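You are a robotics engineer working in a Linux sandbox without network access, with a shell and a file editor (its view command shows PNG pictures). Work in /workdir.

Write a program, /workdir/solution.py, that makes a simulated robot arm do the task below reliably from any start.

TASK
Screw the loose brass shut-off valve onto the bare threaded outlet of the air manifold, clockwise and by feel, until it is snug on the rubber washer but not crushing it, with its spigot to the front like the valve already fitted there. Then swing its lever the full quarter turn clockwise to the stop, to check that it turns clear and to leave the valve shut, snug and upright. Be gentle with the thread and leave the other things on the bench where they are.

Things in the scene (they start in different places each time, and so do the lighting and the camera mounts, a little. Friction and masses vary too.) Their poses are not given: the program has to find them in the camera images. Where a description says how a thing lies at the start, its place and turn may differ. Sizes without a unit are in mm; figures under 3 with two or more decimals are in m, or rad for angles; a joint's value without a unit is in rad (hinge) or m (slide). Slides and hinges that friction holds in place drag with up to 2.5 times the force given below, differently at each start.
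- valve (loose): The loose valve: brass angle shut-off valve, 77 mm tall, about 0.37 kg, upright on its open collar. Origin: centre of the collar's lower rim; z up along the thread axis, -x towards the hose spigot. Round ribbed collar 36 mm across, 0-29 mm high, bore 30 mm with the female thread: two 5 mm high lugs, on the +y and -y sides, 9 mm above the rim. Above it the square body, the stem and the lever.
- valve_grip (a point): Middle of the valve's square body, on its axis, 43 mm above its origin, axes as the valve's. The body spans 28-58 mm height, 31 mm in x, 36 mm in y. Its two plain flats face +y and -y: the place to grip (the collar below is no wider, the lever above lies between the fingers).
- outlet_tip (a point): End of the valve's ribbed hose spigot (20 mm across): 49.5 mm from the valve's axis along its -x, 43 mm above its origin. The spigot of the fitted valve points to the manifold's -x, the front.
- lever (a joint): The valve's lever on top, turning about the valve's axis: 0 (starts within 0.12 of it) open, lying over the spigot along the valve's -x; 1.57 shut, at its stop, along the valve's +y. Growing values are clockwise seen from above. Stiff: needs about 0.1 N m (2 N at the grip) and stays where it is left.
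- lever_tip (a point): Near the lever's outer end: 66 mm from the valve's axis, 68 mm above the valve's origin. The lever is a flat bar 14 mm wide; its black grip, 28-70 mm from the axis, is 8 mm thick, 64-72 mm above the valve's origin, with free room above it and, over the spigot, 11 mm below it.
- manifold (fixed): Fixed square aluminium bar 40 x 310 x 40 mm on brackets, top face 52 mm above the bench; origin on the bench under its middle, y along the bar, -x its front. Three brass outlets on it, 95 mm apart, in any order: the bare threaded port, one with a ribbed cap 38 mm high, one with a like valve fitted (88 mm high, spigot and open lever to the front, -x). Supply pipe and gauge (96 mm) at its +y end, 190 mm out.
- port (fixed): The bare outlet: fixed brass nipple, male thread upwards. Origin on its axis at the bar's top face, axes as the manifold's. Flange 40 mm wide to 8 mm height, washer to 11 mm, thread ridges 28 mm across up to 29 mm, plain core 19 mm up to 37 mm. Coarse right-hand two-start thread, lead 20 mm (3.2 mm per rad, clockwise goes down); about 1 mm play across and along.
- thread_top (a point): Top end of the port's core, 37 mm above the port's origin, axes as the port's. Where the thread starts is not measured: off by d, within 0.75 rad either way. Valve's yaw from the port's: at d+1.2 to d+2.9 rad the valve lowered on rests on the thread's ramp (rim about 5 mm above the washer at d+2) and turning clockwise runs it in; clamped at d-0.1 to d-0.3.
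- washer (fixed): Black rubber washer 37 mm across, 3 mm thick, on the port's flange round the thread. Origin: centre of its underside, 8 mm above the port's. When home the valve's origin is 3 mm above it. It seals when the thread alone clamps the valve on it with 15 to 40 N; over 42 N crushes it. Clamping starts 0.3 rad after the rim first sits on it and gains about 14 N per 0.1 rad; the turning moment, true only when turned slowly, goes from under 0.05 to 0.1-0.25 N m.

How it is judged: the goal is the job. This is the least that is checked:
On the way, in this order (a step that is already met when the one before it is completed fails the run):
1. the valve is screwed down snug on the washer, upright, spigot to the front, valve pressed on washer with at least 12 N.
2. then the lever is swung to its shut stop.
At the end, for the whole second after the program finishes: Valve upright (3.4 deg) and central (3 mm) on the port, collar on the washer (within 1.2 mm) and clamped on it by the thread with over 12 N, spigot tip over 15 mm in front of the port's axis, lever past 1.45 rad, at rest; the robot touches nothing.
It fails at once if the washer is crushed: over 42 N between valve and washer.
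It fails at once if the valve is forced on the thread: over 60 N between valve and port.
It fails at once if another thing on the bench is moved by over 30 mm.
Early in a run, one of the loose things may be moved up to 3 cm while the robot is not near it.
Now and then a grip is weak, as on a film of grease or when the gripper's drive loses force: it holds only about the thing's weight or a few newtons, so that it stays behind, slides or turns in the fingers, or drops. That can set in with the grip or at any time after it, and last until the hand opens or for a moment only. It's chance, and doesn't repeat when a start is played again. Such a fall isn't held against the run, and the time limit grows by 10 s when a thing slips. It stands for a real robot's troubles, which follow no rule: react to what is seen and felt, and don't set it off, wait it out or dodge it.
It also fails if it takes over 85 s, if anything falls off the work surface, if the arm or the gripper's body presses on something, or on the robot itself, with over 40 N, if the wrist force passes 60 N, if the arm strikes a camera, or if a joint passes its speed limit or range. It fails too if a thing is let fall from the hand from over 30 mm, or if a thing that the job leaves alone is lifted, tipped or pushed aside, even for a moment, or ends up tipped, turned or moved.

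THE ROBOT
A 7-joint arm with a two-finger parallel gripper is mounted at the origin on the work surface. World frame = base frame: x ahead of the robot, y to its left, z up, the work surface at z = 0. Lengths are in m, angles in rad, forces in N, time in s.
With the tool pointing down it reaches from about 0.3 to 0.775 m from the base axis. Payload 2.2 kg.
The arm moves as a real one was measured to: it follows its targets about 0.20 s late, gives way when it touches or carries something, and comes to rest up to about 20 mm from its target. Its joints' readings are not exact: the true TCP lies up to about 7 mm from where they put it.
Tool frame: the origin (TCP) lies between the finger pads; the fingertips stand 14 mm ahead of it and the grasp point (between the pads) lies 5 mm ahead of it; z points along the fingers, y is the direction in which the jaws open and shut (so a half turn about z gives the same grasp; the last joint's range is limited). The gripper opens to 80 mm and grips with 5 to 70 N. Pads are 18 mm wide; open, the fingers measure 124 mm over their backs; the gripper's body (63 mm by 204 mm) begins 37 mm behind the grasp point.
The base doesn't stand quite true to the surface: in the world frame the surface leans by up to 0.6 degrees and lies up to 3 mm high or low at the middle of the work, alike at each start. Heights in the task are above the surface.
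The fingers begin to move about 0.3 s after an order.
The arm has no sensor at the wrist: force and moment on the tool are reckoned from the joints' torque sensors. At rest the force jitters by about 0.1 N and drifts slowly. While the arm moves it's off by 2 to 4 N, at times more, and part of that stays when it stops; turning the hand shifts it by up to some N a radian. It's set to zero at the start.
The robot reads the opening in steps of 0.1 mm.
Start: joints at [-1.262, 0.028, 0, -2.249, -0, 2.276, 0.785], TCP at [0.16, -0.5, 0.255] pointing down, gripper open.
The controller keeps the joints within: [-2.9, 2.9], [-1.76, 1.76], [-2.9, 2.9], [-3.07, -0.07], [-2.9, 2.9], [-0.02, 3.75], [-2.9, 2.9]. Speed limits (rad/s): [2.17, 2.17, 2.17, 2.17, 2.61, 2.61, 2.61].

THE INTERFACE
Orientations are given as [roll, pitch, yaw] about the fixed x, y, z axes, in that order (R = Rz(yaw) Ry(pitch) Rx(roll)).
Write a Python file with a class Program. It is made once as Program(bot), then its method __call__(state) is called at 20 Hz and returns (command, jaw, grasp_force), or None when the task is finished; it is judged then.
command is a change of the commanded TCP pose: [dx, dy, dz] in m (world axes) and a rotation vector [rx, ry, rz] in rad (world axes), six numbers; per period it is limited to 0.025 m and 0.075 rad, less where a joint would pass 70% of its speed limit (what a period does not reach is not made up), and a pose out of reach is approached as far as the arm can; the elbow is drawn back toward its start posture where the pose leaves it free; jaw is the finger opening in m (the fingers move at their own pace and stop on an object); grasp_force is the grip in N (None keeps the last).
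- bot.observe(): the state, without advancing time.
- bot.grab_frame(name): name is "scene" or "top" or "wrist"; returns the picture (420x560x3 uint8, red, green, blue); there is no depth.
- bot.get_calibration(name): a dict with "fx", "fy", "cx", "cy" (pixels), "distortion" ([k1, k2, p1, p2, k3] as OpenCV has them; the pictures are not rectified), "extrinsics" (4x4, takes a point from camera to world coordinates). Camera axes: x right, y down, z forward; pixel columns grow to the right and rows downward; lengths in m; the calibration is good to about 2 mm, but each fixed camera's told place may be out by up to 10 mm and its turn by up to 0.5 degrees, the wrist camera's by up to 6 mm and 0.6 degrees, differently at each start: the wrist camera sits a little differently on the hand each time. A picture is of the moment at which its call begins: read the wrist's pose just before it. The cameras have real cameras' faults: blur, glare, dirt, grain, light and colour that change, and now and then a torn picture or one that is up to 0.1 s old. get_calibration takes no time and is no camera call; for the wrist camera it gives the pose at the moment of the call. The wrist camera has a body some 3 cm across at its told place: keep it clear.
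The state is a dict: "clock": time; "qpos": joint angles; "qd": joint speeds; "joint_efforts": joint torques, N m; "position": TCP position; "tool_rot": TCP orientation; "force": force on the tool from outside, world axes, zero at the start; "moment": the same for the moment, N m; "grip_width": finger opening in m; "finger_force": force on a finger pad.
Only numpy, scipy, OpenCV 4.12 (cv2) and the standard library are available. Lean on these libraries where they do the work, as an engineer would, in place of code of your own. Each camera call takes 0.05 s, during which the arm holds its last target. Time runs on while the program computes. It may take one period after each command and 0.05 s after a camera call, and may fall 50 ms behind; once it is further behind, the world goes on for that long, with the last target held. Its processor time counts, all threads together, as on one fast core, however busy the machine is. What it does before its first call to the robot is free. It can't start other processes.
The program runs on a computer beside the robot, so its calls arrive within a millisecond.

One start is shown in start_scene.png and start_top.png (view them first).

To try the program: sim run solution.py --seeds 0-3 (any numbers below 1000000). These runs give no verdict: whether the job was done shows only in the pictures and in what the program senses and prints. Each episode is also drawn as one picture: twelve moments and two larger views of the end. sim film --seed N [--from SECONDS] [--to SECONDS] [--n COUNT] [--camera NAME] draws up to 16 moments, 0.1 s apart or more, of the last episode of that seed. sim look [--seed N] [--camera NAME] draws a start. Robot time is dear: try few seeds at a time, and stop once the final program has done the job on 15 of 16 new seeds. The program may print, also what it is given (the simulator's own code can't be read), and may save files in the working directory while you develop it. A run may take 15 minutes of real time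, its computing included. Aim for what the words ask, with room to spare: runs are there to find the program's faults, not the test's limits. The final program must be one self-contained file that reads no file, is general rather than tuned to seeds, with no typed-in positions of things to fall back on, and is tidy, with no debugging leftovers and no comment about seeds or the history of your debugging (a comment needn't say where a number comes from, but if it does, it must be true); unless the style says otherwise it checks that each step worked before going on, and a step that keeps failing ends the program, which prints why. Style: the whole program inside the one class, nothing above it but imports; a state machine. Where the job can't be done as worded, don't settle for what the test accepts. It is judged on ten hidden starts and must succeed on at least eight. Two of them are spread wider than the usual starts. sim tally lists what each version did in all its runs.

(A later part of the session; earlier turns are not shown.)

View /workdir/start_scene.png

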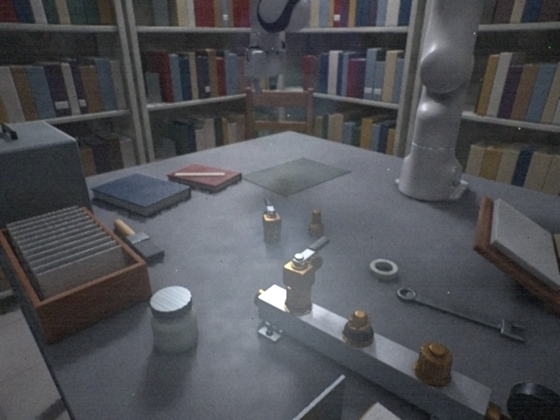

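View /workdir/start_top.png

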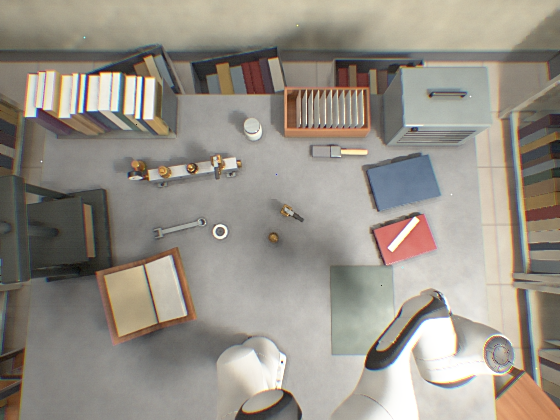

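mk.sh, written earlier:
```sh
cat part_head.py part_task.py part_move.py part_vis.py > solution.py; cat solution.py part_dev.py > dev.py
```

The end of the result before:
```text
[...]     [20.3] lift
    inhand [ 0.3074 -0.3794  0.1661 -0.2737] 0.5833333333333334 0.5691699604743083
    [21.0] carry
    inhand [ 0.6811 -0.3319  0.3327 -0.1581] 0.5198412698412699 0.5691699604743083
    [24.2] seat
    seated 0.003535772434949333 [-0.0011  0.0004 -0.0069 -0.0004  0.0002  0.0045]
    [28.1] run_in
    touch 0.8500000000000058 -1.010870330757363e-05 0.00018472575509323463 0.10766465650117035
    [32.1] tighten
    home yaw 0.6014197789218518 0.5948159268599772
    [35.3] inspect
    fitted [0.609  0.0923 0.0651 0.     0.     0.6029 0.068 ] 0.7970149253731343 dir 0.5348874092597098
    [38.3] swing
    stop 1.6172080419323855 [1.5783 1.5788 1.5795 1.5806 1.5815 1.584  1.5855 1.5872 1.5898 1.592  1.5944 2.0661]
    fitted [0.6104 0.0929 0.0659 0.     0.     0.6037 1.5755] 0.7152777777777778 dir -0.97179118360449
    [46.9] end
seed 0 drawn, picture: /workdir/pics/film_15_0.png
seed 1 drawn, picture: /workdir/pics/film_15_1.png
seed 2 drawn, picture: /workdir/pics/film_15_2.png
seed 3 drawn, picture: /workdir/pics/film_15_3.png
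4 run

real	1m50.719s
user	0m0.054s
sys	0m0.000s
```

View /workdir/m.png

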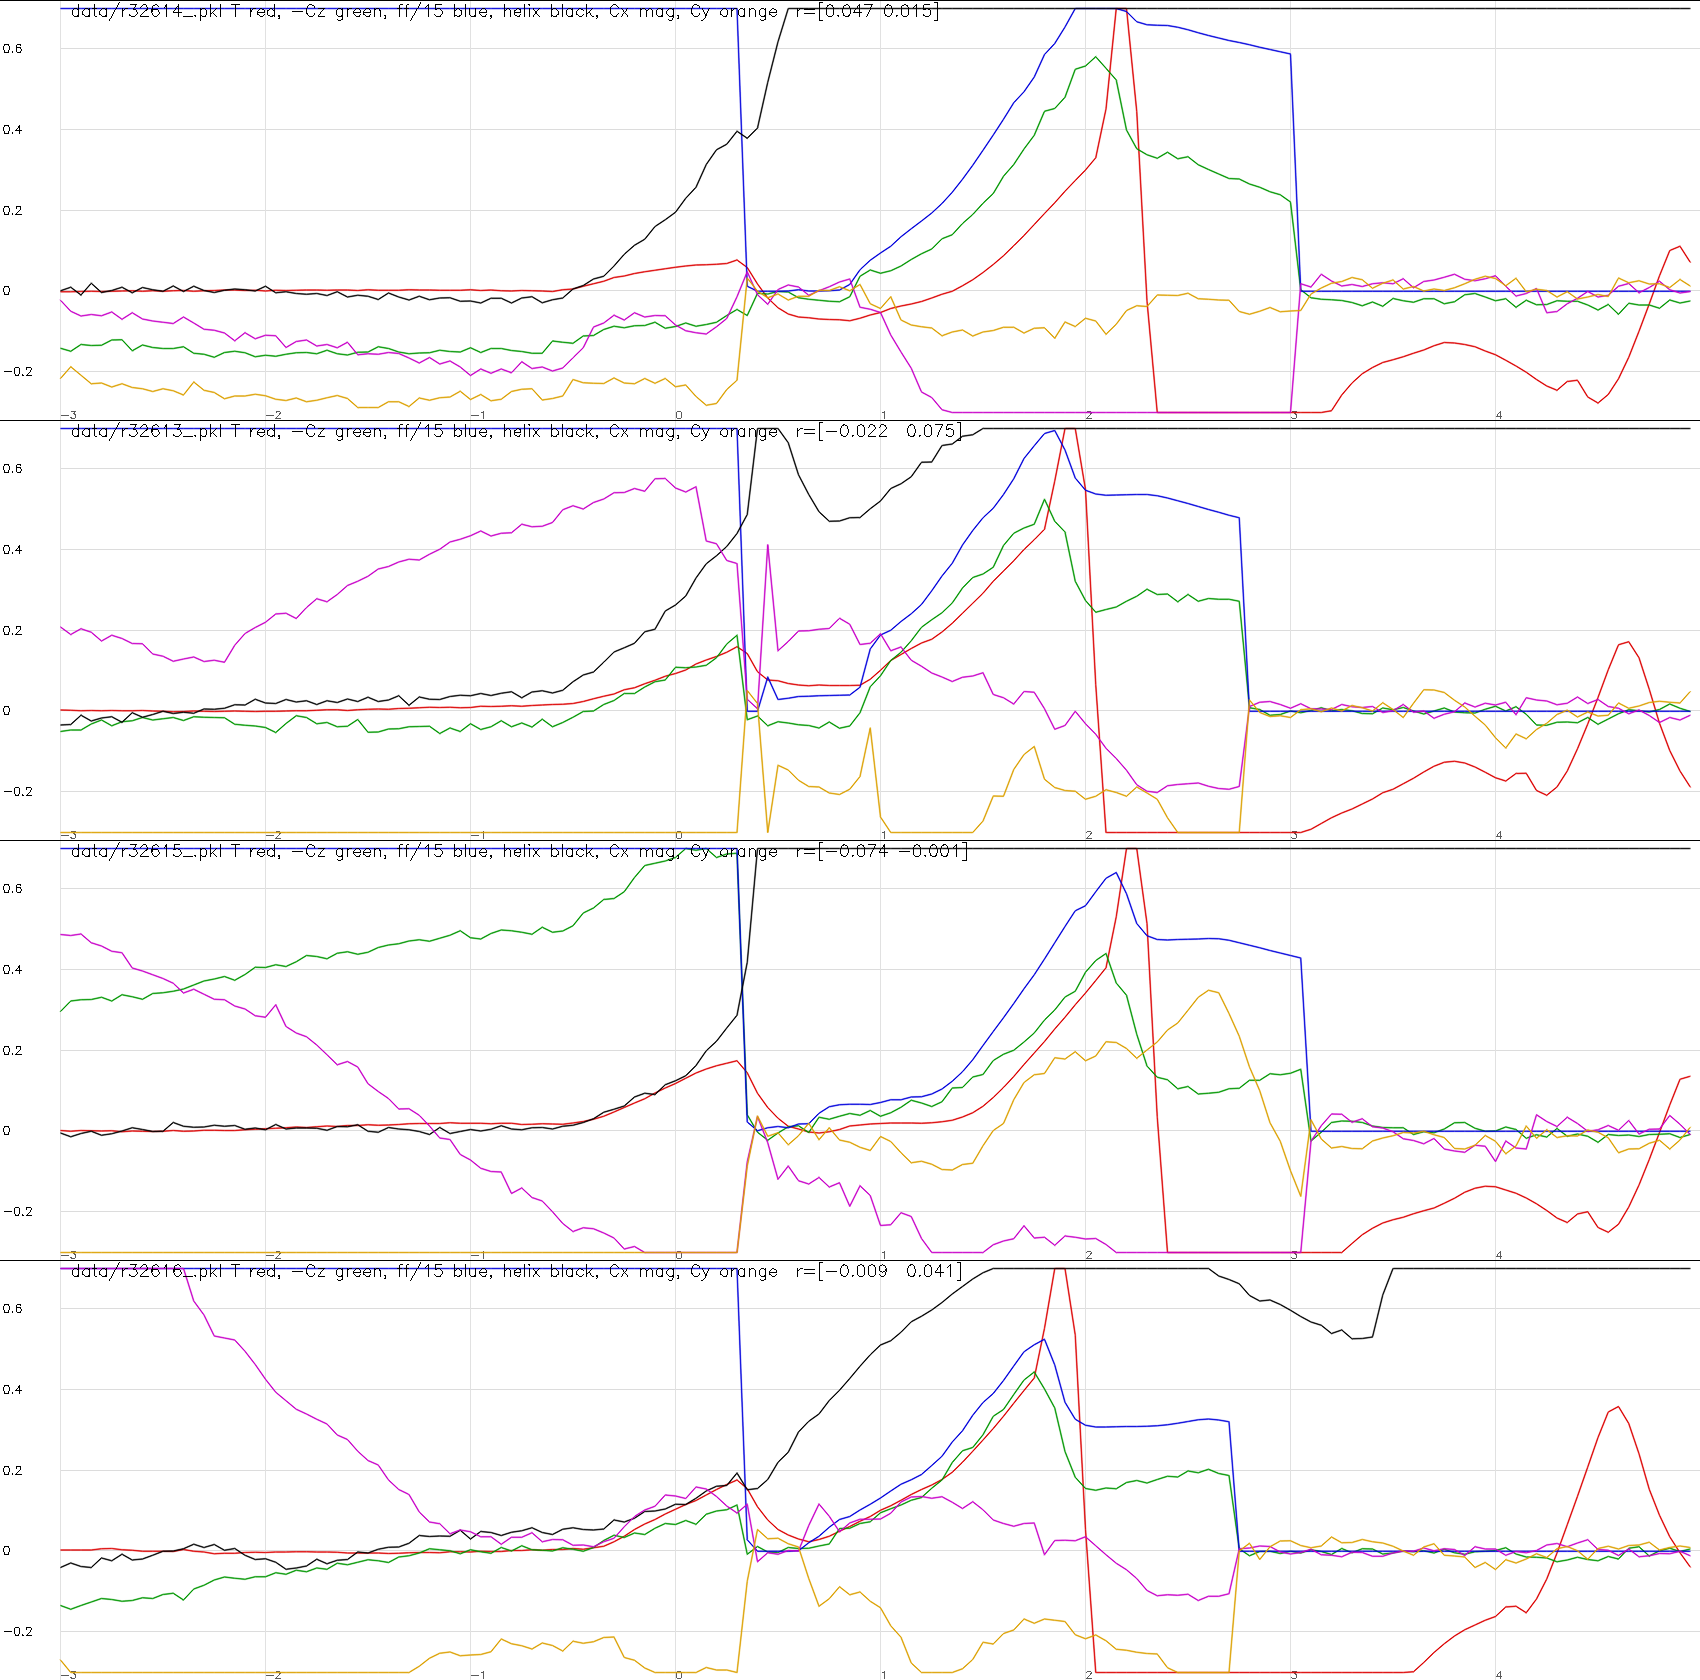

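```bash
cd /workdir && ls && cat mk.sh && cat part_head.py part_task.py
```

```bash
cd /workdir && cat part_move.py part_dev.py
```

```bash
cd /workdir && cat part_vis.py; cat tq.py ps.py; sim tally
```

```text
base.py
data
dbg.py
dev.py
fits.py
head_vis.py
idf.py
kin.py
looks
m.png
m2.png
mk.sh
mont.py
out.txt
part_dev.py
part_head.py
part_move.py
part_task.py
part_vis.py
pics
pl.py
probe0.py
probe1.py
ps.py
reg.py
shots.py
solution.py
start_scene.png
start_top.png
t1.py
t2.py
t3.py
t4.py
t5.py
t6.py
t7.py
t8.py
task_exp2.py
task_exp3.py
tq.py
v0.py
v1.py
v2.py
v3.py
v4.py
vis.py
cat part_head.py part_task.py part_move.py part_vis.py > solution.py; cat solution.py part_dev.py > dev.py
import collections
import itertools

import cv2
import numpy as np
from scipy.optimize import least_squares
from scipy.spatial.transform import Rotation


class Program:
    BRASS, RIBBED, BLACK, STEEL = 1, 2, 3, 4
    PERIOD = 0.05
    PITCH = 0.095
    CELL = 0.005
    BAR_TOP = 0.052
    WASHER_TOP = 0.011
    LEAD = 0.0032
    TURN_RATE = 0.3
    WRIST_STIFFNESS = 27.0
    SAG = 0.007
    SNUG = 0.36
    START_TURN = 2.05
    GRIP_HEIGHT = 0.055
    MOUNT_SPREAD = np.array([0.004] * 3 + [0.006] * 3)

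    def __init__(self, bot):
        cv2.setNumThreads(1)
        self.shapes = self.build_shapes()
        self.bot = bot
        self.state = bot.observe()
        self.mount = np.zeros(6)
        self.goal = np.r_[self.state["position"], self.state["tool_rot"][2]]
        self.goals = collections.deque([self.goal.copy()] * 7, maxlen=7)
        self.lean = np.zeros(3)
        self.trim = np.zeros(6)
        self.sent = (np.array(self.state["position"]), self.tool_rotation())
        self.jaw, self.grip = 0.08, 50.0
        self.port = None
        self.visits = collections.Counter()
        self.steps = self.run()

    def __call__(self, state):
        self.state = state
        return next(self.steps, None)

    def run(self):
        self.phase = self.survey
        while self.phase:
            self.visits[self.phase] += 1
            if self.visits[self.phase] > 4:
                self.phase = self.give_up(f"{self.phase.__name__} keeps failing")
            else:
                self.phase = yield from self.phase()

    def give_up(self, reason):
        print(f"Stopped: {reason}.")

    def retry(self, reason, phase):
        print(f"{reason}; going on with {phase.__name__}.")
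        return phase

    # ------------------------------------------------------------------ states

    def survey(self):
        """Finds the manifold roughly with the fixed cameras and the loose valve from high above."""
        self.jaw = 0.08
        if self.port is not None:
            yield from self.glide(np.r_[self.goal[:2], max(self.goal[2], 0.25)])
        fixed = [self.picture("top"), self.picture("scene")]
        if self.port is None:
            self.manifold, self.front = self.rough_manifold(fixed)
        spots = self.brass_spots(fixed, 3)
        over = np.roll(spots, self.visits[self.survey] - 1, axis=0)[:2].mean(axis=0) + [0.04, 0]
        yield from self.glide(np.r_[over * min(1, 0.62 / np.linalg.norm(over)), 0.39], 0.0, 0.4)
        view = yield from self.look()
        closer = self.brass_spots([view], 3)
        spots = [*closer, *(spot for spot in spots if np.linalg.norm(closer - spot, axis=1).min() > 0.035)]
        yaws = np.arange(20) * np.pi / 10
        found = [self.match(view, "valve", [np.r_[spot, 0, 0, 0, yaw, 0] for yaw in yaws], 0.03, 0.003)
                 for spot in spots]
        self.candidates = [pose for _, pose in sorted(found, key=lambda item: -item[0])]
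        self.valve = self.candidates.pop(0)
        print([round(f[0],2) for f in found], self.valve)
        return self.find_port if self.port is None else self.measure_valve

    def find_port(self):
        """Tells the three outlets apart; their row gives the manifold's front."""
        yield from self.glide(np.r_[self.manifold[:2], 0.26], self.front)
        view = yield from self.look()
        heights = {"port": 0, "cap": 0, "fitted": self.WASHER_TOP}
        along = self.PITCH * self.heading(self.front + np.pi / 2)
        found = {}
        for k, shape in itertools.product(range(3), heights):
            place = self.manifold + (k - 1) * along + [0, 0, heights[shape]]
            found[k, shape] = self.match(view, shape, [np.r_[place, 0, 0, self.front, 0]], 0.035)
        order = max(itertools.permutations(heights), key=lambda o: sum(found[item][0] for item in enumerate(o)))
        places = np.array([found[item][1] for item in enumerate(order)])
        row = (places[2] - places[0])[:2]
        print(order,[round(found[i][0],2) for i in enumerate(order)],self.front,row)
        if abs(np.linalg.norm(row) - 2 * self.PITCH) > 0.02:
            self.manifold, self.front = self.rough_manifold([view, self.picture("scene")])
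            return self.retry("The outlets were not where expected", self.find_port)
        self.front = np.arctan2(-row[0], row[1])
        self.manifold[:2] = places[:, :2].mean(axis=0)
        self.port = places[order.index("port")]
        return self.measure_port

    def measure_port(self):
        """Two views, turned about the port, give its axis whatever the error of the camera's mount."""
        views, poses = [], []
        for turn in (0.2, self.START_TURN):
            yield from self.glide(self.port[:3] + [0, 0, 0.12], self.front + turn)
            views.append((yield from self.look()))
            poses.append(self.match(views[-1], "port", [self.port], 0.02, 0.001)[1])
        self.port, share = self.fit(views, "port", np.mean(poses, axis=0), [0.01] * 3 + [0] * 4, True)
        print('port',share,self.port,self.mount)
        if share < 0.5:
            self.mount = np.zeros(6)
            return self.retry("The port was not seen clearly", self.find_port)
        self.port[2] -= 0.003
        return self.measure_valve

    def measure_valve(self):
        """Two views of the valve, the second with the hand ready to grasp it."""
        spread = [0.01] * 3 + [0, 0, 0.2, 0.1]
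        yaw = self.grasp_yaw()
        first = yaw + np.copysign(1.4, self.wrist_yaw(self.front + np.pi / 4, self.valve) - yaw)
        if self.goal[2] < 0.17:
            yield from self.glide(np.r_[self.goal[:2], 0.175])
        yield from self.glide(np.r_[self.valve[:2], 0.18], first)
        views = [(yield from self.look())]
        turned = [self.valve + np.eye(7)[5] * turn for turn in np.arange(-0.6, 0.61, 0.15)]
        score, pose = self.match(views[0], "valve", turned, 0.05)
        pose, share = self.fit(views, "valve", pose, spread)
        print('valve',score,share,pose)
        if score < 0.55 or share < 0.4:
            if not self.candidates:
                return self.retry("No upright valve was found", self.survey)
            self.valve = self.candidates.pop(0)
            return self.retry("That was not the upright valve", self.measure_valve)
        self.valve = pose
        yield from self.glide(pose[:3] + [0, 0, 0.135], self.grasp_yaw())
        views.append((yield from self.look()))
        mount = self.mount
        self.valve, share = self.fit(views, "valve", pose, spread, True)
        print('valve',share,self.valve,self.mount,'portz',self.port[2]-self.valve[2])
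        if share < 0.4:
            self.mount = mount
            return self.retry("The two views of the valve disagree", self.measure_valve)
        return self.grasp

    def grasp_yaw(self):
        """The hand's yaw for the valve: its own, or half a turn off where the wrist cannot reach that."""
        yaw = self.wrist_yaw(self.valve[5], self.valve)
        beyond = yaw - self.wrist_yaw(self.front + np.pi / 4, self.valve)
        middle = np.arctan2(self.valve[1], self.valve[0]) + np.pi / 4
        return yaw if abs(yaw - middle) < 2.75 else yaw - np.copysign(np.pi, beyond)

    def grasp(self):
        self.jaw = 0.054
        yaw = self.goal[3] + self.wrap(2 * (self.valve[5] - self.goal[3])) / 2
        yield from self.glide(self.valve[:3] + [0, 0, self.GRIP_HEIGHT], yaw, 0.06, 1)
        yield from self.settle(0.0015, 1.0)
        self.jaw = 0.0
        yield from self.pause(0.7)
        self.width = self.state["grip_width"]
        self.held = self.tool_rotation().inv().apply(self.valve[:3] - self.state["position"]) * [1, 0, 1]
        print('held',self.held,self.error(),self.state['grip_width'],self.state['finger_force'])
        if abs(self.width - 0.036) > 0.001 or not self.holding():
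            return self.retry("The grip is not sound", self.let_go)
        if abs(self.wrap(self.valve[5] - yaw)) > 1:
            return self.turn_round
        return self.lift

    def holding(self):
        return abs(self.state["grip_width"] - self.width) < 0.0006 and self.state["finger_force"] > 0.5 * self.grip

    def turn_round(self):
        """Turns the valve on the bench to a yaw at which the wrist can grasp it from behind."""
        self.valve[5] -= 0.8
        yield from self.glide(self.goal[:3] + [0, 0, 0.007])
        yield from self.glide(self.goal[:3], self.goal[3] - 0.8, learn=0)
        yield from self.glide(self.goal[:3] - [0, 0, 0.007], learn=0)
        yield from self.pause(0.2)
        return self.let_go

    def let_go(self):
        self.jaw = 0.06
        yield from self.pause(0.5)
        yield from self.glide(np.r_[self.goal[:2], 0.175])
        self.jaw = 0.08
        return self.measure_valve

    def seen_in_hand(self):
        """The rim's place in the tool's frame as the wrist camera sees it, and how well the outline fits."""
        view = self.picture("wrist", 1)
        rotation, yaw = self.tool_rotation(), self.state["tool_rot"][2]
        tilt = (rotation * self.wanted_rotation(yaw).inv()).as_rotvec()
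        start = np.r_[self.state["position"] + rotation.apply(self.held), tilt[:2], yaw, self.valve[6]]
        pose, share = self.fit([view], "valve", start, [0.001] * 3 + [0.04, 0.04, 0, 0])
        marks = self.moved(self.part_frames(pose)[0], np.array([[0.018, 0, 0], [0.015, 0, 0.028]]))
        return self.project(view, marks, self.mount), share

    def slipped(self):
        marks, share = self.seen_in_hand()
        print('inhand',(marks-self.grasp_marks).ravel(),share,self.grasp_share)
        return not self.holding() or abs(marks - self.grasp_marks)[0].max() > 4 or share < 0.5 * self.grasp_share

    def lift(self):
        self.grasp_marks, self.grasp_share = self.seen_in_hand()
        self.pick_up = self.goal.copy()
        self.trim[2] += self.SAG
        yield from self.glide(self.goal[:3] + [0, 0, 0.016])
        yield from self.pause(0.3)
        if self.slipped():
            return self.retry("The valve slipped on lifting", self.put_back)
        return self.carry

    def put_back(self):
        """Stands the valve where it came from, for a fresh grip."""
        if np.linalg.norm((self.goal - self.pick_up)[:2]) > 0.01:
            yield from self.glide(np.r_[self.goal[:2], self.carry_height() + 0.01])
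            yield from self.glide(np.r_[self.pick_up[:2], self.goal[2]], self.pick_up[3])
        if self.state["grip_width"] < 0.005:
            self.trim[2] -= self.SAG
            return self.retry("The valve is gone from the hand", self.survey)
        yield from self.lower(self.pick_up[2] + 0.02, self.pick_up[2] - 0.002)
        self.trim[2] -= self.SAG
        return self.let_go

    def carry_height(self):
        return self.port[2] + 0.105 + self.GRIP_HEIGHT

    def over_port(self, yaw):
        """The hand's x and y that put the held valve's rim on the port's axis."""
        return (self.port[:3] - self.wanted_rotation(yaw).apply(self.held))[:2]

    def carry(self):
        yaw = self.front + self.START_TURN
        yield from self.glide(np.r_[self.goal[:2], self.carry_height()])
        if self.holding():
            yield from self.glide(np.r_[self.over_port(yaw), self.carry_height()], yaw)
            yield from self.pause(0.2)
        if self.slipped():
            return self.retry("The valve slipped on the way", self.put_back)
        return self.seat

    def washer_level(self):
        """The hand's height with the held valve's rim on the washer."""
        return self.port[2] + self.WASHER_TOP + self.held[2]

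    def lower(self, slow_from, floor):
        """Lowers the hand, slowly from the given height, until it is held up or at the floor. True if held up."""
        errors = collections.deque(maxlen=20)
        while self.state["position"][2] > floor:
            above = self.state["position"][2] - slow_from
            self.goal[2] -= self.PERIOD * np.clip(above, 0.018, 0.07)
            yield self.tick(np.array([1, 1, above > 0.005, 1, 1, 1]) * (above > -0.012))
            errors.append(self.error()[2] + self.trim[2])
            if above < 0 and errors[-1] < np.median(errors) - 0.006:
                self.trim[2] = np.median(errors)
                self.goal[2] = self.state["position"][2] - 0.004
                return True
        return False

    def rim_height(self):
        return self.state["position"][2] - self.washer_level()

    def seat(self):
        """Lowers the valve over the port until its lugs rest on the thread's ramp."""
        landed = yield from self.lower(self.washer_level() + 0.026, self.washer_level() - 0.008)
        print('seated',self.rim_height(),self.error())
        if not landed or not self.holding():
            return self.give_up("the valve did not land on the thread")
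        return self.feel_for_bore if self.rim_height() > 0.0115 else self.run_in

    def feel_for_bore(self):
        """The rim has caught on the thread's top: circles, pressing lightly, until it drops."""
        centre, caught = self.goal[:2].copy(), self.state["position"][2]
        self.goal[2] = caught - 0.008
        for i in range(110):
            self.goal[:2] = centre + min(0.001 + 0.00005 * i, 0.0045) * self.heading(0.2 * i)[:2]
            yield self.tick(np.array([1, 1, 0, 1, 1, 1]))
            if self.state["position"][2] < caught - 0.002:
                self.goal[:2] = self.state["position"][:2]
                print('dropped',i,self.goal[:2]-centre)
                return self.seat
        return self.retry("The valve does not go over the thread", self.put_back)

    def run_in(self):
        """Turns the valve down the thread, firmly held, until its rim sits on the washer."""
        start_yaw, start_z = self.goal[3], self.state["position"][2]
        history = collections.deque(maxlen=24)
        while self.goal[3] - self.front > -1.0:
            self.goal[3] -= self.TURN_RATE * self.PERIOD
            self.goal[:2] = self.over_port(self.goal[3])
            self.goal[2] = start_z - self.LEAD * (start_yaw - self.goal[3]) - self.SAG - 0.002
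            yield self.tick(np.array([0.5, 0.5, 0, 0.5, 0.5, 0]))
            if self.goal[3] - self.front > 1.7:
                continue
            history.append((self.state["position"][2] - self.LEAD * self.goal[3], self.torque()))
            stalled, drag = history[-1] - np.min(history, axis=0)
            if stalled > 0.00045 and drag > 0.015 or stalled > 0.00015 and drag > 0.1:
                print('touch',self.goal[3]-self.front,self.rim_height(),stalled,drag)
                return self.tighten
        return self.give_up("the valve never came down on the washer")

    def torque(self):
        """The clockwise moment at the wrist, with its own friction, from how far the hand lags a steady turn."""
        return -self.WRIST_STIFFNESS * self.error()[5]

    def tighten(self):
        """Slackens the jaws so that the valve lies flat, and turns on with them as a spanner until it is snug."""
        self.jaw = self.width + 0.003
        self.goal[2] = self.state["position"][2]
        self.trim[2] -= self.SAG - 0.002
        torques = []
        while self.goal[3] - self.front > -1.45:
            self.goal[3] -= self.TURN_RATE * self.PERIOD
            yield self.tick(0)
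            torques.append(self.torque())
            if len(torques) > 17 and torques[-1] - min(torques[10:]) > self.SNUG:
                break
        self.goal[3] += self.wrap(self.state["tool_rot"][2] - self.goal[3]) - self.trim[5]
        yield from self.pause(0.7)
        self.home_yaw = self.goal[3] + self.wrap(self.state['tool_rot'][2] - self.goal[3]) + 0.17
        self.jaw = 0.08
        yield from self.pause(0.8)
        lever = self.valve[6]
        self.valve = np.r_[self.port[:3] + [0, 0, self.WASHER_TOP], 0, 0, self.home_yaw, lever]
        print('home yaw',self.home_yaw,self.home_yaw-self.front)
        return self.inspect

    def see_fitted(self, lever):
        view = yield from self.look()
        levers = [np.r_[self.valve[:6], lever + change] for change in np.arange(-0.24, 0.25, 0.06)]
        pose = self.match(view, "fitted", levers, 0.004, 0.0015)[1]
        pose, share = self.fit([view], "fitted", pose, [0.003] * 3 + [0, 0, 0.1, 0.1])
        print('fitted',pose,share,'dir',pose[5]-pose[6])
        return pose, share

    def push_pose(self, lever):
        """The hand's place and yaw with the side of one open finger against the lever's grip."""
        along = self.valve[5] + np.pi - lever
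        place = self.valve[:3] + 0.009 * self.heading(along) + 0.020 * self.heading(along + np.pi / 2)
        return np.r_[place + [0, 0, 0.075], along - np.pi / 2 - 0.12]

    def inspect(self):
        yield from self.glide(self.valve[:3] + [0, 0, 0.105])
        start = self.push_pose(self.valve[6] - 0.3)
        yield from self.glide(start[:3] + [0, 0, 0.035], start[3])
        self.valve, share = yield from self.see_fitted(self.valve[6])
        return self.swing

    def swing(self):
        """Pushes the lever round with one finger until the force on it rises at the stop."""
        angle = self.valve[6] - 0.3
        start = self.push_pose(angle)
        yield from self.glide(start[:3], start[3], 0.05, 1)
        yield from self.settle(0.002, 0.6)
        forces = collections.deque(maxlen=12)
        while angle < np.pi / 2 + 0.2:
            angle += self.PERIOD * np.clip(2 * (1.45 - angle), 0.15, 0.5)
            self.goal = self.push_pose(angle)
            yield self.tick(np.array([1, 1, 0.5, 1, 1, 0]))
            forces.append(self.state["finger_force"])
            if angle > 1.48 and forces[-1] > 1.15 * np.median(forces) + 0.2:
                break
        print('stop',angle,np.array(forces))
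        back = self.push_pose(angle - 0.25)
        yield from self.glide(back[:3], back[3])
        yield from self.glide(self.valve[:3] + [0, 0, 0.13])
        yield from self.see_fitted(1.57)
```

```text

    # ------------------------------------------------------------------ arm

    def tool_rotation(self):
        return Rotation.from_euler("xyz", self.state["tool_rot"])

    def wanted_rotation(self, yaw):
        return Rotation.from_rotvec(self.lean) * Rotation.from_euler("xyz", [np.pi, 0, yaw])

    def error(self):
        """How far the tool is from where the recent goals, followed late, should have put it."""
        goals = np.array(self.goals)
        turn = self.wanted_rotation(goals[:4, 3].mean()) * self.tool_rotation().inv()
        return np.r_[goals[1:5, :3].mean(axis=0) - self.state["position"], turn.as_rotvec()]

    def tick(self, learn=1.0):
        """One period's command. The trim learns the arm's sag and friction on the axes where learn is set."""
        error, unit = self.error(), np.array([0.001] * 3 + [0.004] * 3)
        self.trim += learn * 0.09 * (np.clip(error, -6 * unit, 6 * unit) + np.clip(error, -unit, unit))
        self.trim = np.clip(self.trim, -30 * unit, 30 * unit)
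        self.goals.append(self.goal.copy())
        position, rotation = self.sent
        shift = self.goal[:3] + self.trim[:3] - position
        turn = (Rotation.from_rotvec(self.trim[3:]) * self.wanted_rotation(self.goal[3]) * rotation.inv()).as_rotvec()
        shift *= min(1, 0.024 / (np.linalg.norm(shift) + 1e-12))
        turn *= min(1, 0.074 / (np.linalg.norm(turn) + 1e-12))
        self.sent = (position + shift, Rotation.from_rotvec(turn) * rotation)
        return np.r_[shift, turn], self.jaw, self.grip

    def glide(self, position, yaw=None, speed=0.3, learn=0.4):
        start, end = self.goal.copy(), np.r_[position, self.goal[3] if yaw is None else yaw]
        distance, angle = np.linalg.norm((end - start)[:3]), abs(end[3] - start[3])
        seconds = max(distance / speed + min(0.55, 2.5 * np.sqrt(distance)), angle / 1.35 + min(0.55, angle))
        count = max(int(seconds / self.PERIOD), 2)
        rate = np.minimum(11, np.minimum(np.arange(1, count + 1), np.arange(count, 0, -1)))
        for share in np.cumsum(rate) / rate.sum():
            self.goal = start + share * (end - start)
            yield self.tick(learn)

    def settle(self, tolerance, seconds):
        calm = 0
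        for i in range(int(seconds / self.PERIOD)):
            yield self.tick()
            error = abs(self.error())
            calm = calm + 1 if i > 4 and error[:3].max() < tolerance and error[3:].max() < 8 * tolerance else 0
            if calm > 2:
                return

    def pause(self, seconds):
        for _ in range(round(seconds / self.PERIOD)):
            yield self.tick(0)

    def picture(self, name, count=3):
        """The median of three frames, which drops grain and torn frames, or a single one."""
        self.state, calibration = self.bot.observe(), self.bot.get_calibration(name)
        frames = [self.bot.grab_frame(name) for _ in range(count)]
        low, high = np.minimum(frames[0], frames[-1]), np.maximum(frames[0], frames[-1])
        return self.make_view(np.clip(frames[count // 2], low, high), calibration)

    def look(self):
        """Waits for the hand to stand still and takes a picture with the wrist camera."""
        for i in range(25):
            position, rotation = self.state["position"], self.tool_rotation()
            yield self.tick(0)
            turned = (self.tool_rotation() * rotation.inv()).magnitude()
            if i > 5 and np.linalg.norm(self.state["position"] - position) + 0.1 * turned < 0.00015:
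                break
        return self.picture("wrist")

    def wrist_yaw(self, yaw, position):
        """The equal yaw nearest the middle of the last joint's range."""
        middle = np.arctan2(position[1], position[0]) + np.pi / 4
        return middle + self.wrap(yaw - middle)



import pickle, os
_P = Program
class Program(_P):
    def __init__(s, bot):
        np.set_printoptions(precision=4, suppress=True, linewidth=200)
        s.log, s.shots, s.fits = [], [], []
        s._ph = None
        super().__init__(bot)
        n = len(os.listdir('data')); s._f = f'data/r{os.getpid()}_.pkl'; s._save(); print('log', s._f)
    def _save(s):
        pickle.dump(dict(log=s.log, shots=s.shots, fits=s.fits, attrs={k: v for k, v in s.__dict__.items() if isinstance(v, (float, np.ndarray))}), open(s._f, 'wb'))
    def make_view(s, image, cal):
        v = _P.make_view(image, cal); v['id'] = len(s.shots); s.shots.append((s.state, cal, image, s._ph)); return v
    def fit(s, views, shape, pose, *a, **k):
        m = s.mount.copy(); r = super().fit(views, shape, pose, *a, **k)
        s.fits.append(([v['id'] for v in views], shape, r[0].copy(), r[1], s.mount.copy(), pose.copy(), m, a, k)); return r
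    def __call__(s, st):
        try: r = super().__call__(st)
        except Exception:
            s._save(); raise
        ph = s.phase.__name__ if s.phase else 'end'
        if ph != s._ph: print('[%.1f] %s' % (st['clock'], ph)); s._ph = ph
        s.log.append(dict(st=st, goal=s.goal.copy(), trim=s.trim.copy(), sent=(s.sent[0], s.sent[1].as_matrix()), ph=ph, jaw=s.jaw, note=getattr(s,'note',None)))
        if r is None or (len(s.log) % 100 == 0 and st['clock']>30) or st['clock']>84 and len(s.log)%20==0: s._save()
        return r
```

```text
    # ------------------------------------------------------------------ shapes

    @staticmethod
    def frame(position, rotvec):
        pose = np.eye(4)
        pose[:3, :3] = cv2.Rodrigues(np.asarray(rotvec, float))[0]
        pose[:3, 3] = position
        return pose

    @staticmethod
    def moved(pose, points):
        return points @ pose[:3, :3].T + pose[:3, 3]

    @staticmethod
    def wrap(angle):
        return (angle + np.pi) % (2 * np.pi) - np.pi

    @staticmethod
    def heading(yaw):
        return np.array([np.cos(yaw), np.sin(yaw), 0.0])

    def build_shapes(self):
        """Convex parts (material, on the lever, corners), lowest first."""
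        turn = np.linspace(0, 2 * np.pi, 32, endpoint=False)

        def lathe(*rings):
            return np.vstack([np.c_[r * np.cos(turn), r * np.sin(turn), np.full(32, z)]
                              for r, z in rings]) / 1000

        def block(xs, half, zs, bevel):
            centre, size = np.array([np.mean(xs), 0, np.mean(zs)]), np.array([np.ptp(xs), 2 * half, np.ptp(zs)])
            signs = np.array(list(itertools.product((-1, 1), repeat=3)))
            return np.vstack([centre + signs * (size / 2 - bevel * (1 - axis)) for axis in np.eye(3)]) / 1000

        spigot = lathe((9.5, -15), (9.5, -43), (8, -48.5))[:, ::-1] + [0, 0, 0.043]
        flange = (self.BRASS, False, lathe((20, 0), (20, 3), (18, 8)))
        washer = (self.BLACK, False, lathe((18.5, 8), (18.5, 11)))
        valve = [(self.BRASS, False, lathe((18.4, 0), (18.4, 29))),
                 (self.BRASS, False, spigot),
                 (self.BRASS, False, block((-15.2, 15.2), 17.4, (28, 58), 1.7)),
                 (self.STEEL, True, block((-28, 8.5), 6, (65, 71), 0.3)),
                 (self.BLACK, True, block((-70, -28), 6.7, (64, 72), 1.7)),
                 (self.STEEL, False, lathe((6.5, 70), (6.5, 77)))]
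        return {"port": [flange, washer,
                         (self.RIBBED, False, lathe((12, 11), (14, 17), (14, 27))),
                         (self.BRASS, False, lathe((9.5, 28), (9.5, 32), (6, 37)))],
                "cap": [flange, (self.BRASS, False, lathe((18, 8), (18, 31), (9, 38)))],
                "valve": valve,
                "fitted": [(self.BRASS, False, flange[2] - [0, 0, self.WASHER_TOP])] + valve}

    def part_frames(self, pose):
        """Frames of the body and of the lever for a pose [x, y, z, lean x, lean y, yaw, lever]."""
        lean = self.frame(pose[:3], [pose[3], pose[4], 0])
        return [lean @ self.frame([0, 0, 0], [0, 0, yaw]) for yaw in (pose[5], pose[5] - pose[6])]

    # ------------------------------------------------------------------ vision

    @staticmethod
    def make_view(image, calibration):
        """A picture as colour features, balanced on the grey bench, with its camera."""
        rgb = image.astype(np.float32)
        rgb /= np.maximum(np.median(rgb[120:330:3, 100:460:3].reshape(-1, 3), axis=0), 4.0)
        r, g, b = cv2.split(cv2.GaussianBlur(rgb, (0, 0), 0.8))
        redness = (r - g) / (r + g + 0.1)
        yellow = (g - b) / (g + b + 0.1) - 1.5 * np.maximum(redness - 0.16, 0) - np.maximum(-redness, 0)
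        brass = np.clip((yellow - 0.03) / 0.17, 0, 1)
        grey = (r + g + b) / 3
        small = np.clip(80 * cv2.resize(grey, None, fx=0.25, fy=0.25), 0, 255).astype(np.uint8)
        around = cv2.resize(cv2.medianBlur(small, 25), grey.shape[::-1]) / np.float32(80) + 0.02
        dark = np.clip((0.85 - grey / around) / 0.45, 0, 1) * (1 - brass)
        return {"lens": calibration, "camera": np.asarray(calibration["extrinsics"], float),
                "brass": brass, "dark": dark, "grey": grey, "warmth": (r + g) / 2 - b}

    def project(self, view, points, mount):
        """Pixels of world points; mount corrects the camera's told pose."""
        camera, lens = view["camera"] @ self.frame(mount[:3], mount[3:]), view["lens"]
        local = (points - camera[:3, 3]) @ camera[:3, :3]
        x, y = (local[:, :2] / np.maximum(local[:, 2:], 0.01)).T
        k1, k2, p1, p2, k3 = lens["distortion"]
        r2 = np.minimum(x * x + y * y, 1.5)
        scale = 1 + r2 * (k1 + r2 * (k2 + r2 * k3))
        return np.c_[lens["fx"] * (x * scale + 2 * p1 * x * y + p2 * (r2 + 2 * x * x)) + lens["cx"],
                     lens["fy"] * (y * scale + 2 * p2 * x * y + p1 * (r2 + 2 * y * y)) + lens["cy"]]

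    @staticmethod
    def sample(image, pixels):
        return cv2.remap(image, pixels.astype(np.float32), None, cv2.INTER_LINEAR)

    def outlines(self, view, shape, pose):
        frames = self.part_frames(pose)
        return [self.project(view, self.moved(frames[on_lever], corners), self.mount)
                for _, on_lever, corners in self.shapes[shape]]

    @staticmethod
    def paint(size, outlines, values):
        image = np.zeros(size, np.uint8)
        for pixels, value in zip(outlines, values):
            cv2.fillConvexPoly(image, cv2.convexHull(np.round(16 * pixels).astype(np.int32)), int(value), shift=4)
        return image

    def brass_maps(self, views, heights):
        """A grid over the arm's reach and, per height and camera, how much each cell looks like a brass knob."""
        grid = np.stack(np.meshgrid(np.arange(0.25, 0.85, self.CELL), np.arange(-0.55, 0.55, self.CELL),
                                    indexing="ij"), axis=-1)
        maps = np.zeros((len(heights), len(views)) + grid.shape[:2], np.float32)
        for (i, z), (j, view) in itertools.product(enumerate(heights), enumerate(views)):
            points = np.c_[grid.reshape(-1, 2), np.full(grid.size // 2, z)]
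            flat = self.sample(view["brass"], self.project(view, points, np.zeros(6)).reshape(grid.shape))
            knob = np.maximum(cv2.GaussianBlur(flat, (0, 0), 2) - 1.2 * cv2.GaussianBlur(flat, (0, 0), 8), 0)
            maps[i, j] = np.sqrt(cv2.GaussianBlur(cv2.dilate(knob, np.ones((3, 3))), (0, 0), 1.5) + 0.004)
        return grid, maps

    def rough_manifold(self, views):
        """Middle and yaw of the row of outlets, end plugs and supply elbow."""
        grid, maps = self.brass_maps(views, (0.02, 0.045, 0.072))
        low, middle, high = np.sqrt(maps.prod(axis=1))
        marks = [(high, 0, k * self.PITCH, 1.0) for k in (-1, 0, 1)]
        marks += [(middle, 0, 0.16, 0.5), (middle, 0, -0.16, 0.5), (low, 0.055, 0.19, 0.5)]
        found = []
        for yaw in np.arange(-1.2, 1.21, 0.04):
            total = 0
            for evidence, x, y, weight in marks:
                dx, dy, _ = (x * self.heading(yaw) + y * self.heading(yaw + np.pi / 2)) / self.CELL
                total += weight * cv2.warpAffine(evidence, np.array([[1, 0, -dy], [0, 1, -dx]]), high.shape[::-1])
            found.append((total.max(), yaw, grid.reshape(-1, 2)[total.argmax()]))
        _, yaw, centre = max(found, key=lambda item: item[0])
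        return np.r_[centre, self.BAR_TOP], yaw

    def brass_spots(self, views, count):
        """The likeliest places of brass things standing on the bench, off the manifold."""
        grid, maps = self.brass_maps(views, (0.02, 0.045))
        score = (maps[0] + maps[1]).prod(axis=0)
        offset = grid - self.manifold[:2]
        x, y = offset @ self.heading(self.front)[:2], offset @ self.heading(self.front + np.pi / 2)[:2]
        score[(abs(x) < 0.04) & (abs(y) < 0.18) | (abs(x - 0.02) < 0.08) & (abs(y - 0.2) < 0.06)] = 0
        score[abs(np.linalg.norm(grid, axis=-1) - 0.55) > 0.23] = 0
        spots = []
        for _ in range(count):
            spots.append(grid.reshape(-1, 2)[score.argmax()])
            score[np.linalg.norm(grid - spots[-1], axis=-1) < 0.05] = 0
        return np.array(spots)

    def match(self, view, shape, poses, reach, grain=0.002):
        """Slides the shape, drawn in each pose, over the picture; returns the best (correlation, pose)."""
        tall = shape in ("valve", "fitted")
        middle = poses[0][:3] + [0, 0, 0.04 if tall else 0.015]
        centre, *steps = self.project(view, middle + 0.001 * np.eye(4, 3, -1), self.mount)
        per_metre = (np.array(steps[:2]) - centre).T / 0.001
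        zoom = 1 / (grain * np.linalg.norm(per_metre, 2))
        half, slack = int((0.12 if tall else 0.045) / grain), int(reach / grain)
        features = cv2.GaussianBlur(np.dstack([view["brass"], 0.8 * view["dark"]]), (0, 0), 0.5 / zoom)
        window = cv2.warpAffine(features, np.c_[zoom * np.eye(2), half + slack - zoom * centre],
                                (2 * (half + slack) + 1,) * 2)
        materials = [part[0] for part in self.shapes[shape]]
        margin = cv2.getStructuringElement(cv2.MORPH_ELLIPSE, (2 * round(0.008 / grain) + 1,) * 2)
        best = (0.0, poses[0])
        for pose in poses:
            outlines = [(pixels - centre) * zoom + half for pixels in self.outlines(view, shape, pose)]
            drawn = self.paint((2 * half + 1,) * 2, outlines, materials)
            mask = cv2.dilate(np.uint8(drawn > 0), margin)
            x, y, w, h = cv2.boundingRect(mask)
            drawn, mask = drawn[y:y + h, x:x + w], np.float32(mask[y:y + h, x:x + w])
            model = cv2.GaussianBlur(np.float32(np.dstack([np.isin(drawn, (self.BRASS, self.RIBBED)),
                                                           0.7 * (drawn == self.BLACK)])), (0, 0), 0.8)
            model = (model - np.average(model, axis=(0, 1), weights=mask)) * mask[..., None]
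            area = window[y:y + h + 2 * slack, x:x + w + 2 * slack]
            spread = cv2.matchTemplate((area ** 2).sum(axis=2), mask, cv2.TM_CCORR)
            for channel in cv2.split(area):
                spread -= cv2.matchTemplate(channel, mask, cv2.TM_CCORR) ** 2 / mask.sum()
            scores = cv2.matchTemplate(area, np.float32(model), cv2.TM_CCORR)
            scores /= np.sqrt((spread + 0.005 * mask.sum()) * (model ** 2).sum())
            _, score, _, place = cv2.minMaxLoc(scores)
            if score > best[0]:
                shift = np.linalg.solve(per_metre, (np.array(place) - slack) / zoom)
                best = (score, pose + np.r_[shift, np.zeros(5)])
        return best

    def find_edges(self, view, shape, pose, reach):
        """Pairs points on the shape's visible outline with the picture's edges along their normals."""
        parts, outlines = self.shapes[shape], self.outlines(view, shape, pose)
        size = view["grey"].shape
        drawn = self.paint(size, outlines, range(1, len(parts) + 1))
        material_of = np.array([0] + [part[0] for part in parts])
        along = np.arange(-reach - 1, reach + 1.1, 0.5)
        rows, sought = [], 0
        for index, ((material, on_lever, corners), pixels) in enumerate(zip(parts, outlines), 1):
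            if material == self.RIBBED:
                continue
            hull = cv2.convexHull(np.float32(pixels), returnPoints=False).ravel()
            hull = np.r_[hull, hull[0]]
            sides = np.diff(pixels[hull], axis=0)
            run = np.r_[0, np.cumsum(np.linalg.norm(sides, axis=1))]
            at = np.arange(1.0, run[-1], 2.5)
            side = sides[np.searchsorted(run, at) - 1]
            normals = side[:, ::-1] * [1, -1] / np.linalg.norm(side, axis=1, keepdims=True)
            points = np.array([np.interp(at, run, column) for column in corners[hull].T]).T
            spots = self.project(view, self.moved(self.part_frames(pose)[on_lever], points), self.mount)
            inner, outer = (cv2.remap(drawn, np.float32(spots + d * normals)[None], None, cv2.INTER_NEAREST)[0]
                            for d in (-1.5, 2.0))
            beyond = material_of[outer]
            warm = (material == self.BRASS) != np.isin(beyond, (self.BRASS, self.RIBBED))
            usable = (inner == index) & (outer < index) & (warm | (material == self.BLACK))
            usable &= (spots > reach + 2).all(axis=1) & (spots < np.array(size[::-1]) - reach - 3).all(axis=1)
            lines = spots[:, None] + along[:, None] * normals[:, None]
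            profile = np.where(warm[:, None], self.sample(view["warmth"], lines), self.sample(view["grey"], lines))
            slope = (profile[:, 4:] - profile[:, :-4]) * (-1 if material == self.BRASS else 1)
            peak = (slope * np.exp(-0.5 * (along[2:-2] / reach) ** 2)).argmax(axis=1)
            inside = np.clip(peak, 1, slope.shape[1] - 2)
            before, top, after = (slope[np.arange(len(at)), inside + k] for k in (-1, 0, 1))
            bend = np.minimum(before - 2 * top + after, -1e-6)
            distance = along[2:-2][inside] + np.clip(0.25 * (before - after) / bend, -0.5, 0.5)
            good = usable & (peak == inside) & (top > 0.03)
            sought += usable.sum()
            rows.append(np.c_[points, np.full(len(at), on_lever), normals, spots + distance[:, None] * normals][good])
        return np.vstack(rows), sought

    def fit(self, views, shape, pose, spread, calibrate=False):
        """Fits the pose, within its spread, to the edges in all views, and with it the camera's mount if asked.

        Returns the pose and the share of the outline that lies on an edge."""
        scale = np.r_[spread, self.MOUNT_SPREAD * calibrate]
        free, start = np.flatnonzero(scale), np.r_[pose, self.mount]

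        def unpack(x):
            values = start.copy()
            values[free] += x * scale[free]
            return values[:7], values[7:]

        def misses(x):
            trial, mount = unpack(x)
            body, lever = self.part_frames(trial)
            result = []
            for view, (rows, _) in zip(views, edges):
                points = np.where(rows[:, 3:4], self.moved(lever, rows[:, :3]), self.moved(body, rows[:, :3]))
                result.append(((self.project(view, points, mount) - rows[:, 6:]) * rows[:, 4:6]).sum(axis=1))
            return np.concatenate(result)

        x = np.zeros(len(free))
        for reach in (7, 5, 3, 2.5):
            edges = [self.find_edges(view, shape, pose, reach) for view in views]
            weights = 1 / np.sqrt(1 + (misses(x) / (0.4 * reach)) ** 2)
            x = least_squares(lambda x: np.r_[weights * misses(x), 2 * x], x, method="lm", max_nfev=60).x
            pose, self.mount = unpack(x)
        return pose, np.sum(abs(misses(x)) < 1.2) / max(sum(sought for _, sought in edges), 1)
from pl import *
P=[]
for f in sys.argv[1:]:
    d=load(f); t=d['t']; k=np.flatnonzero(d['ph']=='tighten')
    if not len(k): continue
    F=d['R'].inv().apply(d['force']); M=d['R'].inv().apply(d['moment']); fr=np.isin(d['ph'],['survey','find_port','measure_port','measure_valve'])
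    A=np.c_[F,np.ones(len(F))]; X=np.linalg.lstsq(A[fr],M[fr],rcond=None)[0]; C=M-A@X
    i=np.clip(np.arange(k[0]-60,k[0]+100),0,len(t)-1); T=d['er'][i,2]*.027; T-=T[10]
    hel=d['position'][i,2]*1000-3.2*d['yaw'][i]; hel-=hel[10]
    P.append(('%s T red, -Cz green, ff/15 blue, helix black, Cx mag, Cy orange  r=%s'%(f,X.T[2,:2].round(3)),np.c_[T,-C[i,2],d['finger_force'][i]/15,hel/2,C[i,0],C[i,1]],(-.3,.7)))
plot(np.arange(-60,100)*.05,P,H=min(420,1900//len(P)))
from pl import *
d=load(sys.argv[1]); t=d['t']; m=(t>=float(sys.argv[2]))&(t<=float(sys.argv[3]))
F=d['R'].inv().apply(d['force']); M=d['R'].inv().apply(d['moment']); fr=np.isin(d['ph'],['survey','find_port','measure_port','measure_valve'])
A=np.c_[F,np.ones(len(F))]; X=np.linalg.lstsq(A[fr],M[fr],rcond=None)[0]; C=M-A@X; print(X.T)
a=d['attrs']; rim=(d['position']+d['R'].apply(a['held'])-a['port'][:3]-[0,0,.011])*1000
yaw=d['yaw']-a['front']
plot(t[m],[('rim z',rim[m,2]),('rim xy',rim[m,:2]),('yaw-front',yaw[m]),('lag',d['er'][m,2]),('tilt',d['er'][m,:2]),('force',d['force'][m]),('clean M tool',C[m]),('Mz raw, eff7, -Cz',np.c_[d['moment'][m,2],d['joint_efforts'][m,6],-C[m,2]]),('width',d['grip_width'][m]*1000,(35,41)),('ff',d['finger_force'][m])],H=180)
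if len(sys.argv)>4:
    for i in np.flatnonzero(m)[::int(sys.argv[4])]: print('%.2f yaw %.3f lag %.2f z %.2f helix %.2f'%(t[i],yaw[i],d['er'][i,2],rim[i,2],rim[i,2]-3.183*yaw[i]),rim[i,:2].round(2),'tilt',d['er'][i,:2].round(1),'C',C[i],'fric %.3f'%(d['joint_efforts'][i,6]-d['moment'][i,2]),'qd7 %.3f'%d['qd'][i,6],'w %.1f'%(d['grip_width'][i]*1000))
version 1, probe0.py: 1 runs, on seeds 1; peak wrist force 1 N, highest fall 0 mm, largest shift of a thing to be left alone 0 mm
version 2, probe1.py: 1 runs, on seeds 0; peak wrist force 1 N, highest fall 0 mm, largest shift of a thing to be left alone 0 mm
version 3, dev.py: 1 runs, on seeds 0; peak wrist force 6 N, highest fall 0 mm, largest shift of a thing to be left alone 0 mm
version 4, dev.py: 1 runs, on seeds 0; peak wrist force 6 N, highest fall 0 mm, largest shift of a thing to be left alone 0 mm
version 5, dev.py: 1 runs, on seeds 0; peak wrist force 16 N, highest fall 0 mm, largest shift of a thing to be left alone 0 mm
version 6, dev.py: 1 runs, on seeds 0; peak wrist force 5 N, highest fall 31 mm, largest shift of a thing to be left alone 0 mm
version 7, dev.py: 1 runs, on seeds 0; peak wrist force 7 N, highest fall 0 mm, largest shift of a thing to be left alone 0 mm
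version 8, dev.py: 1 runs, on seeds 0; peak wrist force 43 N, highest fall 0 mm, largest shift of a thing to be left alone 0 mm
version 9, dev.py: 3 runs, on seeds 0-2; peak wrist force 7 N, highest fall 0 mm, largest shift of a thing to be left alone 0 mm
version 10, dev.py: 4 runs, on seeds 0-3; peak wrist force 8 N, highest fall 0 mm, largest shift of a thing to be left alone 0 mm
The program as it stands hasn't run.
```

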